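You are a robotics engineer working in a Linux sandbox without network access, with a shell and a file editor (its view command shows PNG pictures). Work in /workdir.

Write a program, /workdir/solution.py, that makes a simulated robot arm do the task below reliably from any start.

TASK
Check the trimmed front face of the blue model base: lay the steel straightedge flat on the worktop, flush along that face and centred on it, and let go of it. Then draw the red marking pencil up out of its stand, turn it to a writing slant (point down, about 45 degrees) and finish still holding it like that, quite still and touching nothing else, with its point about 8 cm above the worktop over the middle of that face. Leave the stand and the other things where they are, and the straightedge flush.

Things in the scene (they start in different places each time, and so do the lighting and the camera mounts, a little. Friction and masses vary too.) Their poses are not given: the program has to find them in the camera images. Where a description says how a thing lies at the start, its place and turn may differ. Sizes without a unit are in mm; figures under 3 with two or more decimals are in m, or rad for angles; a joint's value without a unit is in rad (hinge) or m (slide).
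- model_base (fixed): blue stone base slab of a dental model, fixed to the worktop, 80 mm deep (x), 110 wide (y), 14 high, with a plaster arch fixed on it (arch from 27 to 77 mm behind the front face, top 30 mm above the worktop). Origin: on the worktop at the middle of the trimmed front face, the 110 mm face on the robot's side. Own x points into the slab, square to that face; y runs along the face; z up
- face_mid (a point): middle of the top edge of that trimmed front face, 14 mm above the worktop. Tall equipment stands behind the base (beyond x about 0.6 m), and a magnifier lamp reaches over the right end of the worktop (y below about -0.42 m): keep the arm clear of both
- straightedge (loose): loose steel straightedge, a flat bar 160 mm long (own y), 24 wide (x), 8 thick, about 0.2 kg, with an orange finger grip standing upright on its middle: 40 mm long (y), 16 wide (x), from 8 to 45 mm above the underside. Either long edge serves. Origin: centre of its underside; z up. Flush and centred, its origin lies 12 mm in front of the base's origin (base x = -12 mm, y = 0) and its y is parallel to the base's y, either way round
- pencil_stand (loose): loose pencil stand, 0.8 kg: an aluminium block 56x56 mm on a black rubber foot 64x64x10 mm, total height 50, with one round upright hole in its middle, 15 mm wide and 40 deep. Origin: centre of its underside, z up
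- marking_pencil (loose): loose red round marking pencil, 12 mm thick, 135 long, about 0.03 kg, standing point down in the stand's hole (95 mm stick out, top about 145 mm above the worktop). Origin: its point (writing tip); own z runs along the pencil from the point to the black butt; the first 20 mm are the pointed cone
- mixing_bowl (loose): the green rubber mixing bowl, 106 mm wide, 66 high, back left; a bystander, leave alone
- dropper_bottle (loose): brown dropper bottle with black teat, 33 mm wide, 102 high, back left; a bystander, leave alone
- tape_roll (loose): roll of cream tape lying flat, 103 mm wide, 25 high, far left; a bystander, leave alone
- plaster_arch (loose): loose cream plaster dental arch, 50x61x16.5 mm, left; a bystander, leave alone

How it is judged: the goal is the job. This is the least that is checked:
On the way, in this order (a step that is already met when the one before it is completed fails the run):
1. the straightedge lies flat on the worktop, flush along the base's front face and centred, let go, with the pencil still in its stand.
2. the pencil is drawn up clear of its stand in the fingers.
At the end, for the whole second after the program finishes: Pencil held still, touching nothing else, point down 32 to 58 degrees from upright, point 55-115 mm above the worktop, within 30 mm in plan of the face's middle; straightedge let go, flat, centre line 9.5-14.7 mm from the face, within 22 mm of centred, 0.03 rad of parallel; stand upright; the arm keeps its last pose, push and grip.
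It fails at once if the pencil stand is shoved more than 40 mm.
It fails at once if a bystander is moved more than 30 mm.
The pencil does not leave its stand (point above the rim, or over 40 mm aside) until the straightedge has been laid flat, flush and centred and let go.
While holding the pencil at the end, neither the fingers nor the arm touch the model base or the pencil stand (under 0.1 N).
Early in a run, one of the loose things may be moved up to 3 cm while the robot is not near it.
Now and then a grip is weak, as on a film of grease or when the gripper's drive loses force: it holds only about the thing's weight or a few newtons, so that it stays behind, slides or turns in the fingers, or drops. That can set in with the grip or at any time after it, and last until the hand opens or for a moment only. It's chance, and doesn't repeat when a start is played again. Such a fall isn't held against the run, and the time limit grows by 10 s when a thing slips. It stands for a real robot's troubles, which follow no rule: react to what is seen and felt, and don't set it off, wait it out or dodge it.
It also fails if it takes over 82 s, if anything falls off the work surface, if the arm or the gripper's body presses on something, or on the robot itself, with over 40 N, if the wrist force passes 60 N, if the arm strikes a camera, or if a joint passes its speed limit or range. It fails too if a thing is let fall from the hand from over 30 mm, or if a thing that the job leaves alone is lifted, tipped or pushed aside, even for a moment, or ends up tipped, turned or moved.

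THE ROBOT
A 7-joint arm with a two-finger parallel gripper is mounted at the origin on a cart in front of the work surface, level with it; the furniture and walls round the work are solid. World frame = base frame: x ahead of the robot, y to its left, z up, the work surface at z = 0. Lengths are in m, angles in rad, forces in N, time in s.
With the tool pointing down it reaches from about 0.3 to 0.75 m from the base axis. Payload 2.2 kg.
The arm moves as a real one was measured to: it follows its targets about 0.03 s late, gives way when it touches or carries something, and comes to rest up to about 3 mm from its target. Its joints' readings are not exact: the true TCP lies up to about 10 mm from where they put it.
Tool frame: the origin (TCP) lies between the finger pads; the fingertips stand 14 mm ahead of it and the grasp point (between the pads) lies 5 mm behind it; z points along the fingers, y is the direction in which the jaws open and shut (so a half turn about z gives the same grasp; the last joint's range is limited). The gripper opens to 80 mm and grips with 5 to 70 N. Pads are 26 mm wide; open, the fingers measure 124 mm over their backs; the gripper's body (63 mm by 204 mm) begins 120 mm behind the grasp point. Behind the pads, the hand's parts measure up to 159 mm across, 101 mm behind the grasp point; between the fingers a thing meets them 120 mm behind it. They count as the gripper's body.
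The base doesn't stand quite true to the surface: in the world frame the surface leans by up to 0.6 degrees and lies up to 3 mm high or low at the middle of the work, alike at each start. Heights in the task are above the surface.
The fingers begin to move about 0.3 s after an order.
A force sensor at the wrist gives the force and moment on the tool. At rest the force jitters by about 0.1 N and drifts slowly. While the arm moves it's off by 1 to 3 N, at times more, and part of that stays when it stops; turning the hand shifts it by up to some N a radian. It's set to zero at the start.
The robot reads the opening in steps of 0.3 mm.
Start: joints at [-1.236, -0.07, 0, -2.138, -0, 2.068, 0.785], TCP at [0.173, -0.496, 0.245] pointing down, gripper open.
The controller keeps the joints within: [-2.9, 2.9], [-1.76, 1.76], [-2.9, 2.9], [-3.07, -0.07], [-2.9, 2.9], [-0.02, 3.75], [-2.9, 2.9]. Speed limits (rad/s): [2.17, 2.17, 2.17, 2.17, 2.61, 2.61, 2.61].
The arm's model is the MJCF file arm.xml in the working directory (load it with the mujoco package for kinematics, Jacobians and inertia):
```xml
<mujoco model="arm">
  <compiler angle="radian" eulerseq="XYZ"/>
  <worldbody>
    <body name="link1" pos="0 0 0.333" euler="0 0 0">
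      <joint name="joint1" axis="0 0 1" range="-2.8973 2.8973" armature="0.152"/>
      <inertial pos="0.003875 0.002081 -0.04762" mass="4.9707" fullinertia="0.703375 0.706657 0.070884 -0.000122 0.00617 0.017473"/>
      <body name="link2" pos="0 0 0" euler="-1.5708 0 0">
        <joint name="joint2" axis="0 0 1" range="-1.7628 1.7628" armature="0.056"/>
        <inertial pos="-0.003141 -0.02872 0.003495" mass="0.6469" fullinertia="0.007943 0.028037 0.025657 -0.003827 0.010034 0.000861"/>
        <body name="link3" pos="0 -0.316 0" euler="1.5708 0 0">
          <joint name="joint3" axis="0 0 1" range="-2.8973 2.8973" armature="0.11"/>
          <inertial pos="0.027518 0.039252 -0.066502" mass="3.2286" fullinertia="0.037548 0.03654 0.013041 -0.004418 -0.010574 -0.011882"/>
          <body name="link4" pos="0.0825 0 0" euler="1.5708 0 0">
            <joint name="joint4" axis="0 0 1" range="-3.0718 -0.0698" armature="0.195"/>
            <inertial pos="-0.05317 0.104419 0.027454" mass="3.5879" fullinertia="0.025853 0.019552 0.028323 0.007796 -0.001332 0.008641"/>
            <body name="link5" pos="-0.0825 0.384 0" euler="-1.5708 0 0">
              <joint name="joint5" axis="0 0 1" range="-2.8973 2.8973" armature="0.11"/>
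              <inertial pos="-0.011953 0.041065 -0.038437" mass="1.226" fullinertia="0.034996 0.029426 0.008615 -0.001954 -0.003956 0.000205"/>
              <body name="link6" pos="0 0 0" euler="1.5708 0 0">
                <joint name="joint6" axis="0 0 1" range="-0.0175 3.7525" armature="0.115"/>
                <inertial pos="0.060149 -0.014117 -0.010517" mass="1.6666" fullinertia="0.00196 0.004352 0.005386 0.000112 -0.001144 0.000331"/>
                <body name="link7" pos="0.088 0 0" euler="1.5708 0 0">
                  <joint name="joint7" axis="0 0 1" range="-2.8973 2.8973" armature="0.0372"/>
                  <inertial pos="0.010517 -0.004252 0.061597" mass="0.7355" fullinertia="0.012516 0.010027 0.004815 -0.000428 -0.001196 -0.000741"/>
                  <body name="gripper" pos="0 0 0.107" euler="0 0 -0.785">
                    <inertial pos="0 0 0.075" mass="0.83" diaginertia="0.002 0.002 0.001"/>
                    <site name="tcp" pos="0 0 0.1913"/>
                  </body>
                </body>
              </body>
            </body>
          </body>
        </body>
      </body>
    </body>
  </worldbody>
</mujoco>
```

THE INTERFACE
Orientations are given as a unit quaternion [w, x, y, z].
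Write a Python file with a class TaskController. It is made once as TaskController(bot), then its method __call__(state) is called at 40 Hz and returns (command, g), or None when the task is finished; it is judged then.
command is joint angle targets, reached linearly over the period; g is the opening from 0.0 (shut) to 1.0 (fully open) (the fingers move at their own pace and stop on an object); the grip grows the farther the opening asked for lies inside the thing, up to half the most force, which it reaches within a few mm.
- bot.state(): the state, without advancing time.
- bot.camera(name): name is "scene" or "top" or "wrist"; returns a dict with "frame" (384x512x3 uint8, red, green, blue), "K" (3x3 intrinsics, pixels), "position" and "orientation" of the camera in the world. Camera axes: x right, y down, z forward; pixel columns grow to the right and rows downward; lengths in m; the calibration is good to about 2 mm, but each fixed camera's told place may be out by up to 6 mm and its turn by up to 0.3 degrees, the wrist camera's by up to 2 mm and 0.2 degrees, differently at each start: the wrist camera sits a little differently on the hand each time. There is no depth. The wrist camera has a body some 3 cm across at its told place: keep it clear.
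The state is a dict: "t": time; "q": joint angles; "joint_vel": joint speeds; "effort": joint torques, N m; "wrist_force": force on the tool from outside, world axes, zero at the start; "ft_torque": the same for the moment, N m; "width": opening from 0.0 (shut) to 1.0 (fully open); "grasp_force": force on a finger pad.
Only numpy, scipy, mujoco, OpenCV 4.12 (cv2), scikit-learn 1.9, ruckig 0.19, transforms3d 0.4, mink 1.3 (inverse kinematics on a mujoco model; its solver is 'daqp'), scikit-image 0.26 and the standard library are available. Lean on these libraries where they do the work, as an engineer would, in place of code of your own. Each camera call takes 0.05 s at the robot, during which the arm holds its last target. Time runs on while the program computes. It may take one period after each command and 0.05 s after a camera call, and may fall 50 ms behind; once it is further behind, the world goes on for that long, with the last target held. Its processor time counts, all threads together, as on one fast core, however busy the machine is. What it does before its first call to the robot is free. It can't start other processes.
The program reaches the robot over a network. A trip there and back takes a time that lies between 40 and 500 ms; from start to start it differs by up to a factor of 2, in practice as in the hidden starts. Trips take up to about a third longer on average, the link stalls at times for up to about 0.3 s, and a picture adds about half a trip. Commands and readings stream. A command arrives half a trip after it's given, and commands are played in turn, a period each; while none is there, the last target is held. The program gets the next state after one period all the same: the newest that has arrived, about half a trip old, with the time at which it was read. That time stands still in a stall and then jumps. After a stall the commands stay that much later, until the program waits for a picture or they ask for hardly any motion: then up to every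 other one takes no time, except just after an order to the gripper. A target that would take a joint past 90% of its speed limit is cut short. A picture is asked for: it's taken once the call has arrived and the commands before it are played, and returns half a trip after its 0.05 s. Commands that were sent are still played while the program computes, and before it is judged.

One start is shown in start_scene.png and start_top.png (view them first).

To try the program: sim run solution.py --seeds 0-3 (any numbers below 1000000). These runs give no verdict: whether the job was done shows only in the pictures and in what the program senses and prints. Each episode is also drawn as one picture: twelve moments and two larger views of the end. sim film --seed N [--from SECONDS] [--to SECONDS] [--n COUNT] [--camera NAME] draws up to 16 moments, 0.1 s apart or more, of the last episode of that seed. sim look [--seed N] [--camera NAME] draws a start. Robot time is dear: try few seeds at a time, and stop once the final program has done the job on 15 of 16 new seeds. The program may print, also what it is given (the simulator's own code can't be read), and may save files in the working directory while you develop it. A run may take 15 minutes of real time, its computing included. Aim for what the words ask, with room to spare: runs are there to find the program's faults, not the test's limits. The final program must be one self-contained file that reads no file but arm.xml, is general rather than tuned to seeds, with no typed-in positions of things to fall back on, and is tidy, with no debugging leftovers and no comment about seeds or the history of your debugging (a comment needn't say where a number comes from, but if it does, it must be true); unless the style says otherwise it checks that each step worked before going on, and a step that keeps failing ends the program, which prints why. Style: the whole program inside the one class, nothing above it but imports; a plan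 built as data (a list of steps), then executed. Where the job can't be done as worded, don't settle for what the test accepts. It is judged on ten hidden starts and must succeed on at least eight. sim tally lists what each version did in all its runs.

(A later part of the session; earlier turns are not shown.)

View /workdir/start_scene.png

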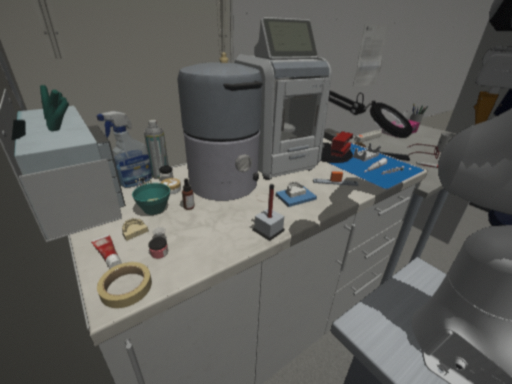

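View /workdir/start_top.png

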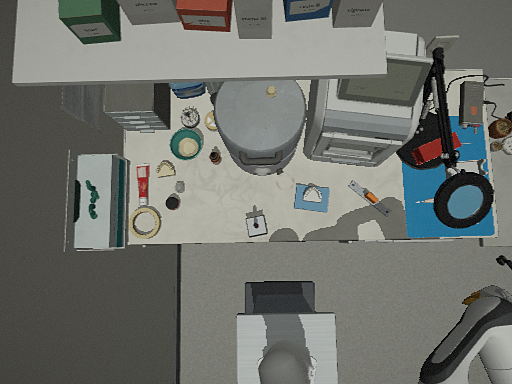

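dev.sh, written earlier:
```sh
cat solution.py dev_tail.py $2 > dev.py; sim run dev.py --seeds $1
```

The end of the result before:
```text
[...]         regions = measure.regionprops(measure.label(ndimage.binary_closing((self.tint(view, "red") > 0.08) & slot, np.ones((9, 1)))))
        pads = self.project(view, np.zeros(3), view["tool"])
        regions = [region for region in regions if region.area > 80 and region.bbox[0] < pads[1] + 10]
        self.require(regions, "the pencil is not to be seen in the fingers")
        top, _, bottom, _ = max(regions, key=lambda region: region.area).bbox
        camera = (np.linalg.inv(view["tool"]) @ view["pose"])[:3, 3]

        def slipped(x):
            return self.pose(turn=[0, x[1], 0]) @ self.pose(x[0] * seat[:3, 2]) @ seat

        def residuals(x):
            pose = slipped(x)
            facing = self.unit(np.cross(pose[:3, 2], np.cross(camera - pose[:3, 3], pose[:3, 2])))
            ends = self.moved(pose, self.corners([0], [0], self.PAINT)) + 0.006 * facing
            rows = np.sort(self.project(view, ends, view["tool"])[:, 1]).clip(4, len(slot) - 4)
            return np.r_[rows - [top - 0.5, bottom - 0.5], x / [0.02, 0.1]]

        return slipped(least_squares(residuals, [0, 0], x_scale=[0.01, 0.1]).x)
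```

```bash
cd /workdir && sed -n 1,400p solution.py
```

```bash
cd /workdir && sed -n 400,760p solution.py
```

```bash
cd /workdir && sed -n 760,1100p solution.py; cat dev_tail.py; cat dev.sh
```

```text
import itertools

import cv2
import mink
import mujoco
import numpy as np
from ruckig import InputParameter, Ruckig, Trajectory
from scipy import ndimage
from scipy.interpolate import CubicSpline
from scipy.optimize import least_squares
from scipy.spatial.transform import Rotation
from skimage import measure


class TaskController:
    """Lays the straightedge flush on the model base, then holds the pencil slanted above it.

    The top camera finds things roughly, the wrist camera measures them from close by, and the
    wrist force finds the worktop and the face. Poses are 4x4 matrices; units are m, rad, N, s.
    Whatever moves the robot is a generator that yields one command per period.
    """

    class Fault(Exception):
        """A step's check failed."""

    PERIOD = 0.025
    MAX_FAILURES = 4
    OPEN, SHUT = 1.0, 0.0
    STROKE = 0.080
    FIRM_GRIP = 20.0
    CREEP = 0.012               # speed when feeling for contact

    BAR_GRIP_HEIGHT = 0.033     # TCP above the straightedge's underside
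    STANDOFF = 0.105            # how far back from a grasp the hand hovers to look
    CARRY_HEIGHT = 0.035        # of the straightedge, where nothing calls for more
    LANDING_GAP = 0.008         # gap to the face where the straightedge is first set down
    LEANS = (0, 0.25, -0.25, 0.5, -0.5, 0.7, -0.7)  # of the hand on the straightedge
    BAR_DOTS = [[0, -0.070, 0.008], [0, 0.070, 0.008]]
    PENCIL_LENGTH = 0.135
    PAINT = (0.020, 0.126)      # where the red paint starts and ends, from the pencil's point
    PENCIL_GRIP = 0.080         # TCP from the pencil's point
    DRAW = 0.070                # rise that takes the point clear of the stand
    SLANT = np.radians(45)
    POINT_HEIGHT = 0.080

    # The robot's bulk: rods (body, radius, end, end) and, in the tool frame, boxes (half sizes, centre).
    ARM_RODS = [
        ("link5", 0.060, [0, 0, -0.300], [0, 0.020, -0.160]),
        ("link5", 0.050, [0, 0.080, -0.120], [0, 0.080, 0]),
        ("link6", 0.055, [0, 0, -0.020], [0, 0, 0.010]),
        ("link7", 0.048, [0, 0, -0.040], [0, 0, 0.070]),
        ("gripper", 0.022, [0.080, -0.0135, 0.0215], [0.040, -0.0135, 0.0215]),
    ]
    HAND_BOXES = [([0.032, 0.102, 0.033], [0, 0, -0.158]), ([0.022, 0.080, 0.012], [0, 0, -0.113])]
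    FINGER_BOXES = [([0.013, 0.006, 0.017], [0, 0.006, -0.003]), ([0.013, 0.011, 0.040], [0, 0.011, -0.060])]

    # Fixed furniture to stay clear of: (kind, half sizes, centre, turn about z).
    KEEP_OUT = {
        "worktop": ("box", [0.4, 0.8, 0.05], [0.78, 0, -0.05], 0),
        "pot": ("cylinder", [0.122, 0.21], [0.733, 0.06, 0.21], 0),
        "pot handle": ("box", [0.03, 0.06, 0.02], [0.612, 0.062, 0.35], 0),
        "pot dial": ("box", [0.02, 0.03, 0.03], [0.608, 0.062, 0.138], 0),
        "pot valve": ("box", [0.02, 0.015, 0.02], [0.613, 0.009, 0.074], 0),
        "furnace": ("box", [0.14, 0.125, 0.26], [0.776, -0.238, 0.26], -0.167),
        "furnace handles": ("box", [0.01, 0.05, 0.03], [0.638, -0.215, 0.09], -0.167),
        "lamp": ("box", [0.25, 0.12, 0.14], [0.65, -0.54, 0.14], 0),
        "jar": ("cylinder", [0.026, 0.022], [0.518, 0.365, 0.022], 0),
        "glass": ("cylinder", [0.022, 0.020], [0.568, 0.345, 0.020], 0),
        "left clutter": ("box", [0.2, 0.1, 0.015], [0.58, 0.50, 0.015], 0),
        "back clutter": ("box", [0.1, 0.25, 0.13], [0.85, 0.4, 0.13], 0),
        "glove dispenser": ("box", [0.135, 0.06, 0.07], [0.505, 0.493, 0.285], 0),
        "gloves": ("box", [0.07, 0.03, 0.03], [0.50, 0.48, 0.385], 0),
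        "left wall": ("box", [0.8, 0.05, 0.6], [0.4, 0.57, 0.4], 0),
        "own column": ("cylinder", [0.12, 0.21], [0, 0, 0.21], 0),
    }
    # The shapes of the things, in their own frames: (kind, half sizes, centre).
    THING_SHAPES = {
        "base": [("box", [0.040, 0.055, 0.007], [0.040, 0, 0.007]),
                 ("box", [0.025, 0.031, 0.015], [0.052, 0, 0.015])],
        "bar": [("box", [0.012, 0.080, 0.004], [0, 0, 0.004]),
                ("box", [0.008, 0.020, 0.0225], [0, 0, 0.0225])],
        "stand": [("box", [0.032, 0.032, 0.025], [0, 0, 0.025])],
        "pencil": [("cylinder", [0.006, 0.0675], [0, 0, 0.0675])],
        "bottle": [("cylinder", [0.021, 0.052], [0, 0, 0.052])],
        "bowl": [("cylinder", [0.058, 0.034], [0, 0, 0.034])],
    }

    def __init__(self, bot):
        self.bot = bot
        self.build_model()
        self.things = {}        # name -> pose in the world
        self.held = None        # (name, pose in the tool frame)
        self.grip = self.OPEN
        self.jaw = self.STROKE  # the opening that moves are planned for
        self.grasp = None       # tool pose of the grasp in hand
        self.bar_marks = None   # how the straightedge looked when it was gripped
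        self.taken_from = None  # where the held pencil rested
        self.trail = []         # the way the pencil has come since
        self.delay = 0.7        # bound on the network's round trip, timed with each picture
        self.state = self.q = None
        self.plan = [
            # name, action, what to do when it fails, the step to go on from then
            ("survey", self.survey, [], "survey"),
            ("measure base", self.measure_base, [self.park], "survey"),
            ("measure stand", self.measure_stand, [self.refind_pencil], "measure stand"),
            ("sight straightedge", self.sight_bar, [self.recover_bar], "sight straightedge"),
            ("lift straightedge", self.lift_bar, [self.put_back], "sight straightedge"),
            ("carry straightedge", self.carry_bar, [self.set_down_bar], "sight straightedge"),
            ("lay straightedge", self.lay_bar, [self.release], "check straightedge"),
            ("check straightedge", self.check_bar, [], "sight straightedge"),
            ("sight pencil", self.sight_pencil, [self.refind_pencil], "sight pencil"),
            ("draw pencil", self.draw_pencil, [self.put_back], "sight pencil"),
            ("slant pencil", self.slant_pencil, [self.return_pencil], "sight pencil"),
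        ]
        self.commands = self.execute()

    def __call__(self, state):
        self.state = state
        if self.q is None:
            self.q = np.array(state["q"])
        return next(self.commands, None)

    def execute(self):
        names = [step[0] for step in self.plan]
        failures = dict.fromkeys(names, 0)
        index = 0
        while index < len(self.plan):
            name, action, remedies, resume = self.plan[index]
            try:
                yield from action()
                index += 1
                continue
            except self.Fault as fault:
                print(f"{self.state['t']:.1f} s: '{name}' failed: {fault}")
            failures[name] += 1
            try:
                self.require(failures[name] < self.MAX_FAILURES, "it keeps failing")
                for remedy in remedies:
                    yield from remedy()
            except self.Fault as fault:
                print(f"Giving up at '{name}': {fault}")
                return
            index = names.index(resume)
        print(f"{self.state['t']:.1f} s: done")

    def require(self, condition, reason):
        if not condition:
            raise self.Fault(reason)

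    # ------------------------------------------------------------------ steps

    def survey(self):
        yield from self.wait(0.05)
        view = self.picture("top")
        self.things["base"] = self.spot_base(view)
        self.things["bar"] = self.spot_bar(view)
        self.things.update(self.spot_pencil(view))
        self.things.update(self.spot_bystanders(view))

    def measure_base(self):
        rough = self.things["base"]
        options = [(rough @ self.pose([0.01, 0, 0]) @ self.hand(turn, lean) @ self.pose([0, 0, -0.14]), 2 * abs(lean))
                   for turn in (0, np.pi) for lean in (0, 0.2, -0.2, 0.4, -0.4)]
        yield from self.travel(self.choose(options, "look at the base")[1])
        base = self.locate_base((yield from self.look()))
        correction = self.pose(base[:3, 3] - rough[:3, 3])
        self.things = {name: correction @ pose for name, pose in self.things.items()}
        self.things["base"] = base

    def measure_stand(self):
        """Takes a close look at the stand if it may crowd the straightedge's place."""
        x, y = (np.linalg.inv(self.things["base"]) @ self.things["stand"])[:2, 3]
        if np.hypot(x + 0.018, max(abs(y) - 0.080, 0)) < 0.095:
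            yield from self.sight_pencil()

    def sight_bar(self):
        yield from self.sight("bar", self.bar_grasps, self.locate_bar, ("bar", "base"))

    def lift_bar(self):
        yield from self.take("bar", 0.040)
        self.bar_marks = self.held_bar_marks((yield from self.look()))
        yield from self.shift([0, 0, 0.02], 0.08)
        yield from self.check_bar_seat()
        self.require(self.state["grasp_force"] > self.FIRM_GRIP, "the grip has gone weak")

    def carry_bar(self):
        if self.clearance(self.q, ("base",)) < 0.012:
            yield from self.shift(self.way_out(0.03), 0.08)
        options = [(self.pose([0, 0, self.CARRY_HEIGHT]) @ tool, cost) for tool, cost in self.laying_poses(self.held[1])]
        yield from self.travel(self.choose(options, "lay the straightedge", ("base", "stand"))[1])
        yield from self.check_bar_seat()

    def lay_bar(self):
        inward, up = self.things["base"][:3, 0], np.array([0, 0, 1.0])
        landed = yield from self.press(-up, self.CARRY_HEIGHT + 0.008, 4.0, speed=0.035, creep=0.014)
        self.require(landed and self.holding(), "the straightedge was not felt to land")
        touched = yield from self.press(inward, self.LANDING_GAP + 0.010, 5.0, speed=self.CREEP)
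        self.require(touched, "the face was not felt")
        yield from self.release()

    def check_bar(self):
        view = yield from self.look()
        bar = self.things["bar"] = self.locate_bar(view)
        self.require(bar[2, 2] > 0.995, "the straightedge is not lying flat")
        offset = np.linalg.inv(self.locate_base(view, behind=bar)) @ bar
        gap, along, skew = -offset[0, 3] - 0.012, offset[1, 3], np.arcsin(offset[0, 1])
        report = f"gap {gap * 1e3:.1f} mm, off centre {along * 1e3:.1f} mm, skew {skew:.3f} rad"
        self.require(abs(gap) < 0.0015 and abs(along) < 0.016 and abs(skew) < 0.018, report)
        print(f"{self.state['t']:.1f} s: straightedge flush: {report}")

    def sight_pencil(self):
        standing = self.standing(self.things["pencil"])
        self.jaw = self.STROKE if standing else 0.030
        yield from self.sight("pencil", self.pencil_grasps, self.locate_pencil, ("pencil", "stand") if standing else ("pencil",))

    def draw_pencil(self):
        yield from self.take("pencil", 0.012)
        yield from self.shift([0, 0, self.DRAW], 0.08)
        slip = yield from self.measure_pencil_slip()
        self.require(slip < 0.016, f"the pencil slid {slip * 1e3:.0f} mm in the fingers")
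        self.require(self.state["grasp_force"] > self.FIRM_GRIP, "the grip has gone weak")
        self.taken_from = self.grasp @ self.held[1]

    def slant_pencil(self):
        """Aims the pencil, and aims again from its new seat if it has shifted in the fingers."""
        self.trail = []
        for _ in range(2):
            _, legs = self.choose(self.writing_poses(), "slant the pencil")
            self.trail += legs
            yield from self.travel(legs)
            yield from self.wait(0.4)
            slip = yield from self.measure_pencil_slip()
            if slip < 0.003:
                self.require(self.state["grasp_force"] > 1.0, "the fingers barely hold the pencil")
                return
        raise self.Fault("the pencil keeps sliding in the fingers")

    # ------------------------------------------------------------------ remedies

    def park(self):
        """Draws the hand back out of the top camera's view of the worktop."""
        side = np.clip(self.tool()[1, 3], -0.2, 0.2)
        options = [(self.pose([0.29, side, 0.26]) @ self.hand(turn), 0) for turn in (np.pi / 2, np.pi, -np.pi / 2)]
        yield from self.travel(self.choose(options, "park")[1])

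    def refind_bar(self):
        yield from self.park()
        self.things["bar"] = self.spot_bar(self.picture("top"))

    def recover_bar(self):
        """Looks for the straightedge again, or shifts it if the trouble is how it lies."""
        back = self.pose([0, 0, -self.STANDOFF])
        if any(cost + self.rate(tool, ("bar", "base"), back)[0] < 20 for tool, cost in self.bar_grasps()):
            yield from self.refind_bar()
        else:
            yield from self.resettle_bar()

    def resettle_bar(self):
        """Takes a tipped or hemmed-in straightedge by any grasp and stands it where there is more room."""
        yield from self.sight("bar", self.rescue_grasps, self.locate_bar, ("bar", "base"))
        by_ends = abs(self.grasp[:3, 1] @ self.things["bar"][:3, 1]) > 0.7
        yield from self.take("bar", 0.040 if by_ends else 0.016)
        yield from self.shift([0, 0, 0.016], 0.08)
        yield from self.shift(self.way_out(0.04), 0.08)
        tool = self.tool()
        righting = Rotation.align_vectors([[0, 0, 1]], [(tool @ self.held[1])[:3, 2]])[0].as_rotvec()
        options = []
        for share in (1, 0.8, 0.6):
            righted = self.pose(turn=share * righting) @ tool
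            righted[:3, 3] = [*tool[:2, 3], 0.055]
            options.append((righted, 15 * (1 - share)))
        yield from self.travel(self.choose(options, "right the straightedge", ("base",))[1])
        yield from self.set_down_bar()
        bar = self.things["bar"]
        self.things["bar"] = self.pose(bar[:3, 3] * [1, 1, 0], [0, 0, np.arctan2(-bar[0, 1], bar[1, 1])])

    def refind_pencil(self):
        yield from self.park()
        self.things.update(self.spot_pencil(self.picture("top")))

    def lower_to_grasp(self):
        way = self.grasp[:3, 3] - self.tool()[:3, 3]
        if self.holding() and np.linalg.norm(way) > 0.004:
            yield from self.press(self.unit(way), np.linalg.norm(way), 4.0, speed=0.03)

    def put_back(self):
        """Lowers whatever is still in the fingers to where it was just taken from, and lets go."""
        yield from self.lower_to_grasp()
        yield from self.release()

    def set_down_bar(self):
        if self.holding():
            yield from self.press(np.array([0, 0, -1.0]), self.tool()[2, 3] - 0.022, 4.0, speed=0.025)
        lost = not self.holding()
        yield from self.release()
        if lost:
            yield from self.refind_bar()

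    def return_pencil(self):
        """Takes the pencil back to where it came from for a fresh grip, or looks for it if it has fallen."""
        if self.holding():
            self.grasp = self.taken_from @ np.linalg.inv(self.held[1])
            yield from self.travel([path[::-1] for path in self.trail[::-1]])
        if self.holding():
            yield from self.line(self.pose([0, 0, 0.055]) @ self.grasp, 0.08)
            yield from self.lower_to_grasp()
        lost = not self.holding()
        self.require(lost or self.apart(self.tool(), self.grasp)[0] < 0.025, "the pencil does not go back in its place")
        yield from self.release()
        if lost:
            yield from self.refind_pencil()

    # ------------------------------------------------------------------ handling

    def sight(self, name, grasps, locate, touch):
        """Hovers in line with a grasp of the thing and measures it, until the two agree."""
        back = self.pose([0, 0, -self.STANDOFF])
        _, legs = self.choose(grasps(), f"grasp the {name}", touch, back)
        for _ in range(4):
            yield from self.travel(legs)
            self.things[name] = locate((yield from self.look()))
            self.grasp, legs = self.choose(grasps(), f"grasp the {name}", touch, back)
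            distance, angle = self.apart(self.grasp @ back, self.tool())
            if distance < 0.02 and angle < 0.3:
                yield from self.travel(legs)
                return
        raise self.Fault(f"the measurements of the {name} do not settle")

    def take(self, name, thickness):
        """Moves in on the sighted thing and grips it."""
        yield from self.set_grip(self.jaw / self.STROKE)
        yield from self.line(self.grasp @ self.pose([0, 0, -0.012]), 0.12)
        blocked = yield from self.press(self.grasp[:3, 2], 0.012, 6.0, speed=0.04)
        if blocked:
            yield from self.shift(-0.002 * self.grasp[:3, 2], 0.02)
        yield from self.close_firmly(thickness)
        self.held = (name, self.seat_between_pads(name))
        self.jaw, self.grasp = thickness, self.tool()

    def close_firmly(self, thickness):
        """Closes on a thing that is still resting in its place, taking a fresh grip if one feels weak."""
        for _ in range(3):
            yield from self.set_grip(self.SHUT)
            width, force = self.state["width"] * self.STROKE, self.state["grasp_force"]
            self.require(abs(width - thickness + 0.002) < 0.006, f"the fingers closed to {width * 1e3:.0f} mm")
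            if force > self.FIRM_GRIP:
                return
            print(f"{self.state['t']:.1f} s: the grip is only {force:.1f} N, gripping afresh")
            yield from self.set_grip((thickness + 0.018) / self.STROKE)
        raise self.Fault("the grip stays weak")

    def seat_between_pads(self, name):
        """The thing's pose in the tool frame once the closing pads have centred and squared it."""
        seat = np.linalg.inv(self.tool(self.state["q"])) @ self.things[name]
        if name == "bar":
            side = seat[:3, np.abs(seat[1, :2]).argmax()]
            squared = np.array([0, np.sign(side[1]), 0])
        else:
            side = seat[:3, 2]
            squared = side * [1, 0, 1]
        seat = self.pose(turn=Rotation.align_vectors([squared], [side])[0].as_rotvec()) @ seat
        seat[1, 3] = 0
        return seat

    def check_bar_seat(self):
        """Compares the straightedge in the fingers with how it looked when it was gripped."""
        view = yield from self.look()
        self.require(self.holding(), "the straightedge is no longer in the fingers")
        shift = np.nanmax(np.abs(self.held_bar_marks(view) - self.bar_marks))
        self.require(shift < 3, f"the straightedge has shifted in the fingers by {shift:.0f} pixels")

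    def measure_pencil_slip(self):
        """Updates the pencil's seat in the fingers and returns how far its point has moved there."""
        view = yield from self.look()
        self.require(self.holding(), "the pencil is no longer in the fingers")
        before, after = self.held[1], self.pencil_seat(view)
        self.held = ("pencil", after)
        return self.apart(before, after)[0]

    def holding(self):
        return self.held is not None and self.state["width"] * self.STROKE > 0.004

    def release(self):
        """Opens the fingers and backs away along them, or just rises if the load has already fallen."""
        lost = self.held is not None and not self.holding()
        if self.holding():
            self.things[self.held[0]] = self.tool(self.state["q"]) @ self.held[1]
        yield from self.set_grip(min(self.OPEN, self.state["width"] + 0.3))
        self.held = None
        if lost:
            yield from self.shift([0, 0, max(0.03, 0.15 - self.tool()[2, 3])], 0.18)
        else:
            yield from self.line(self.tool() @ self.pose([0, 0, -self.STANDOFF]), 0.18)
        yield from self.set_grip(self.OPEN)
        self.jaw = self.STROKE

    def laying_poses(self, seat):
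        """Tool poses that set the straightedge down before the face, off centre only to spare the stand."""
        into_stand = np.linalg.inv(self.things["stand"]) @ self.things["base"]
        for aside in (0, 0.004, -0.004, 0.008, -0.008, 0.012, -0.012):
```

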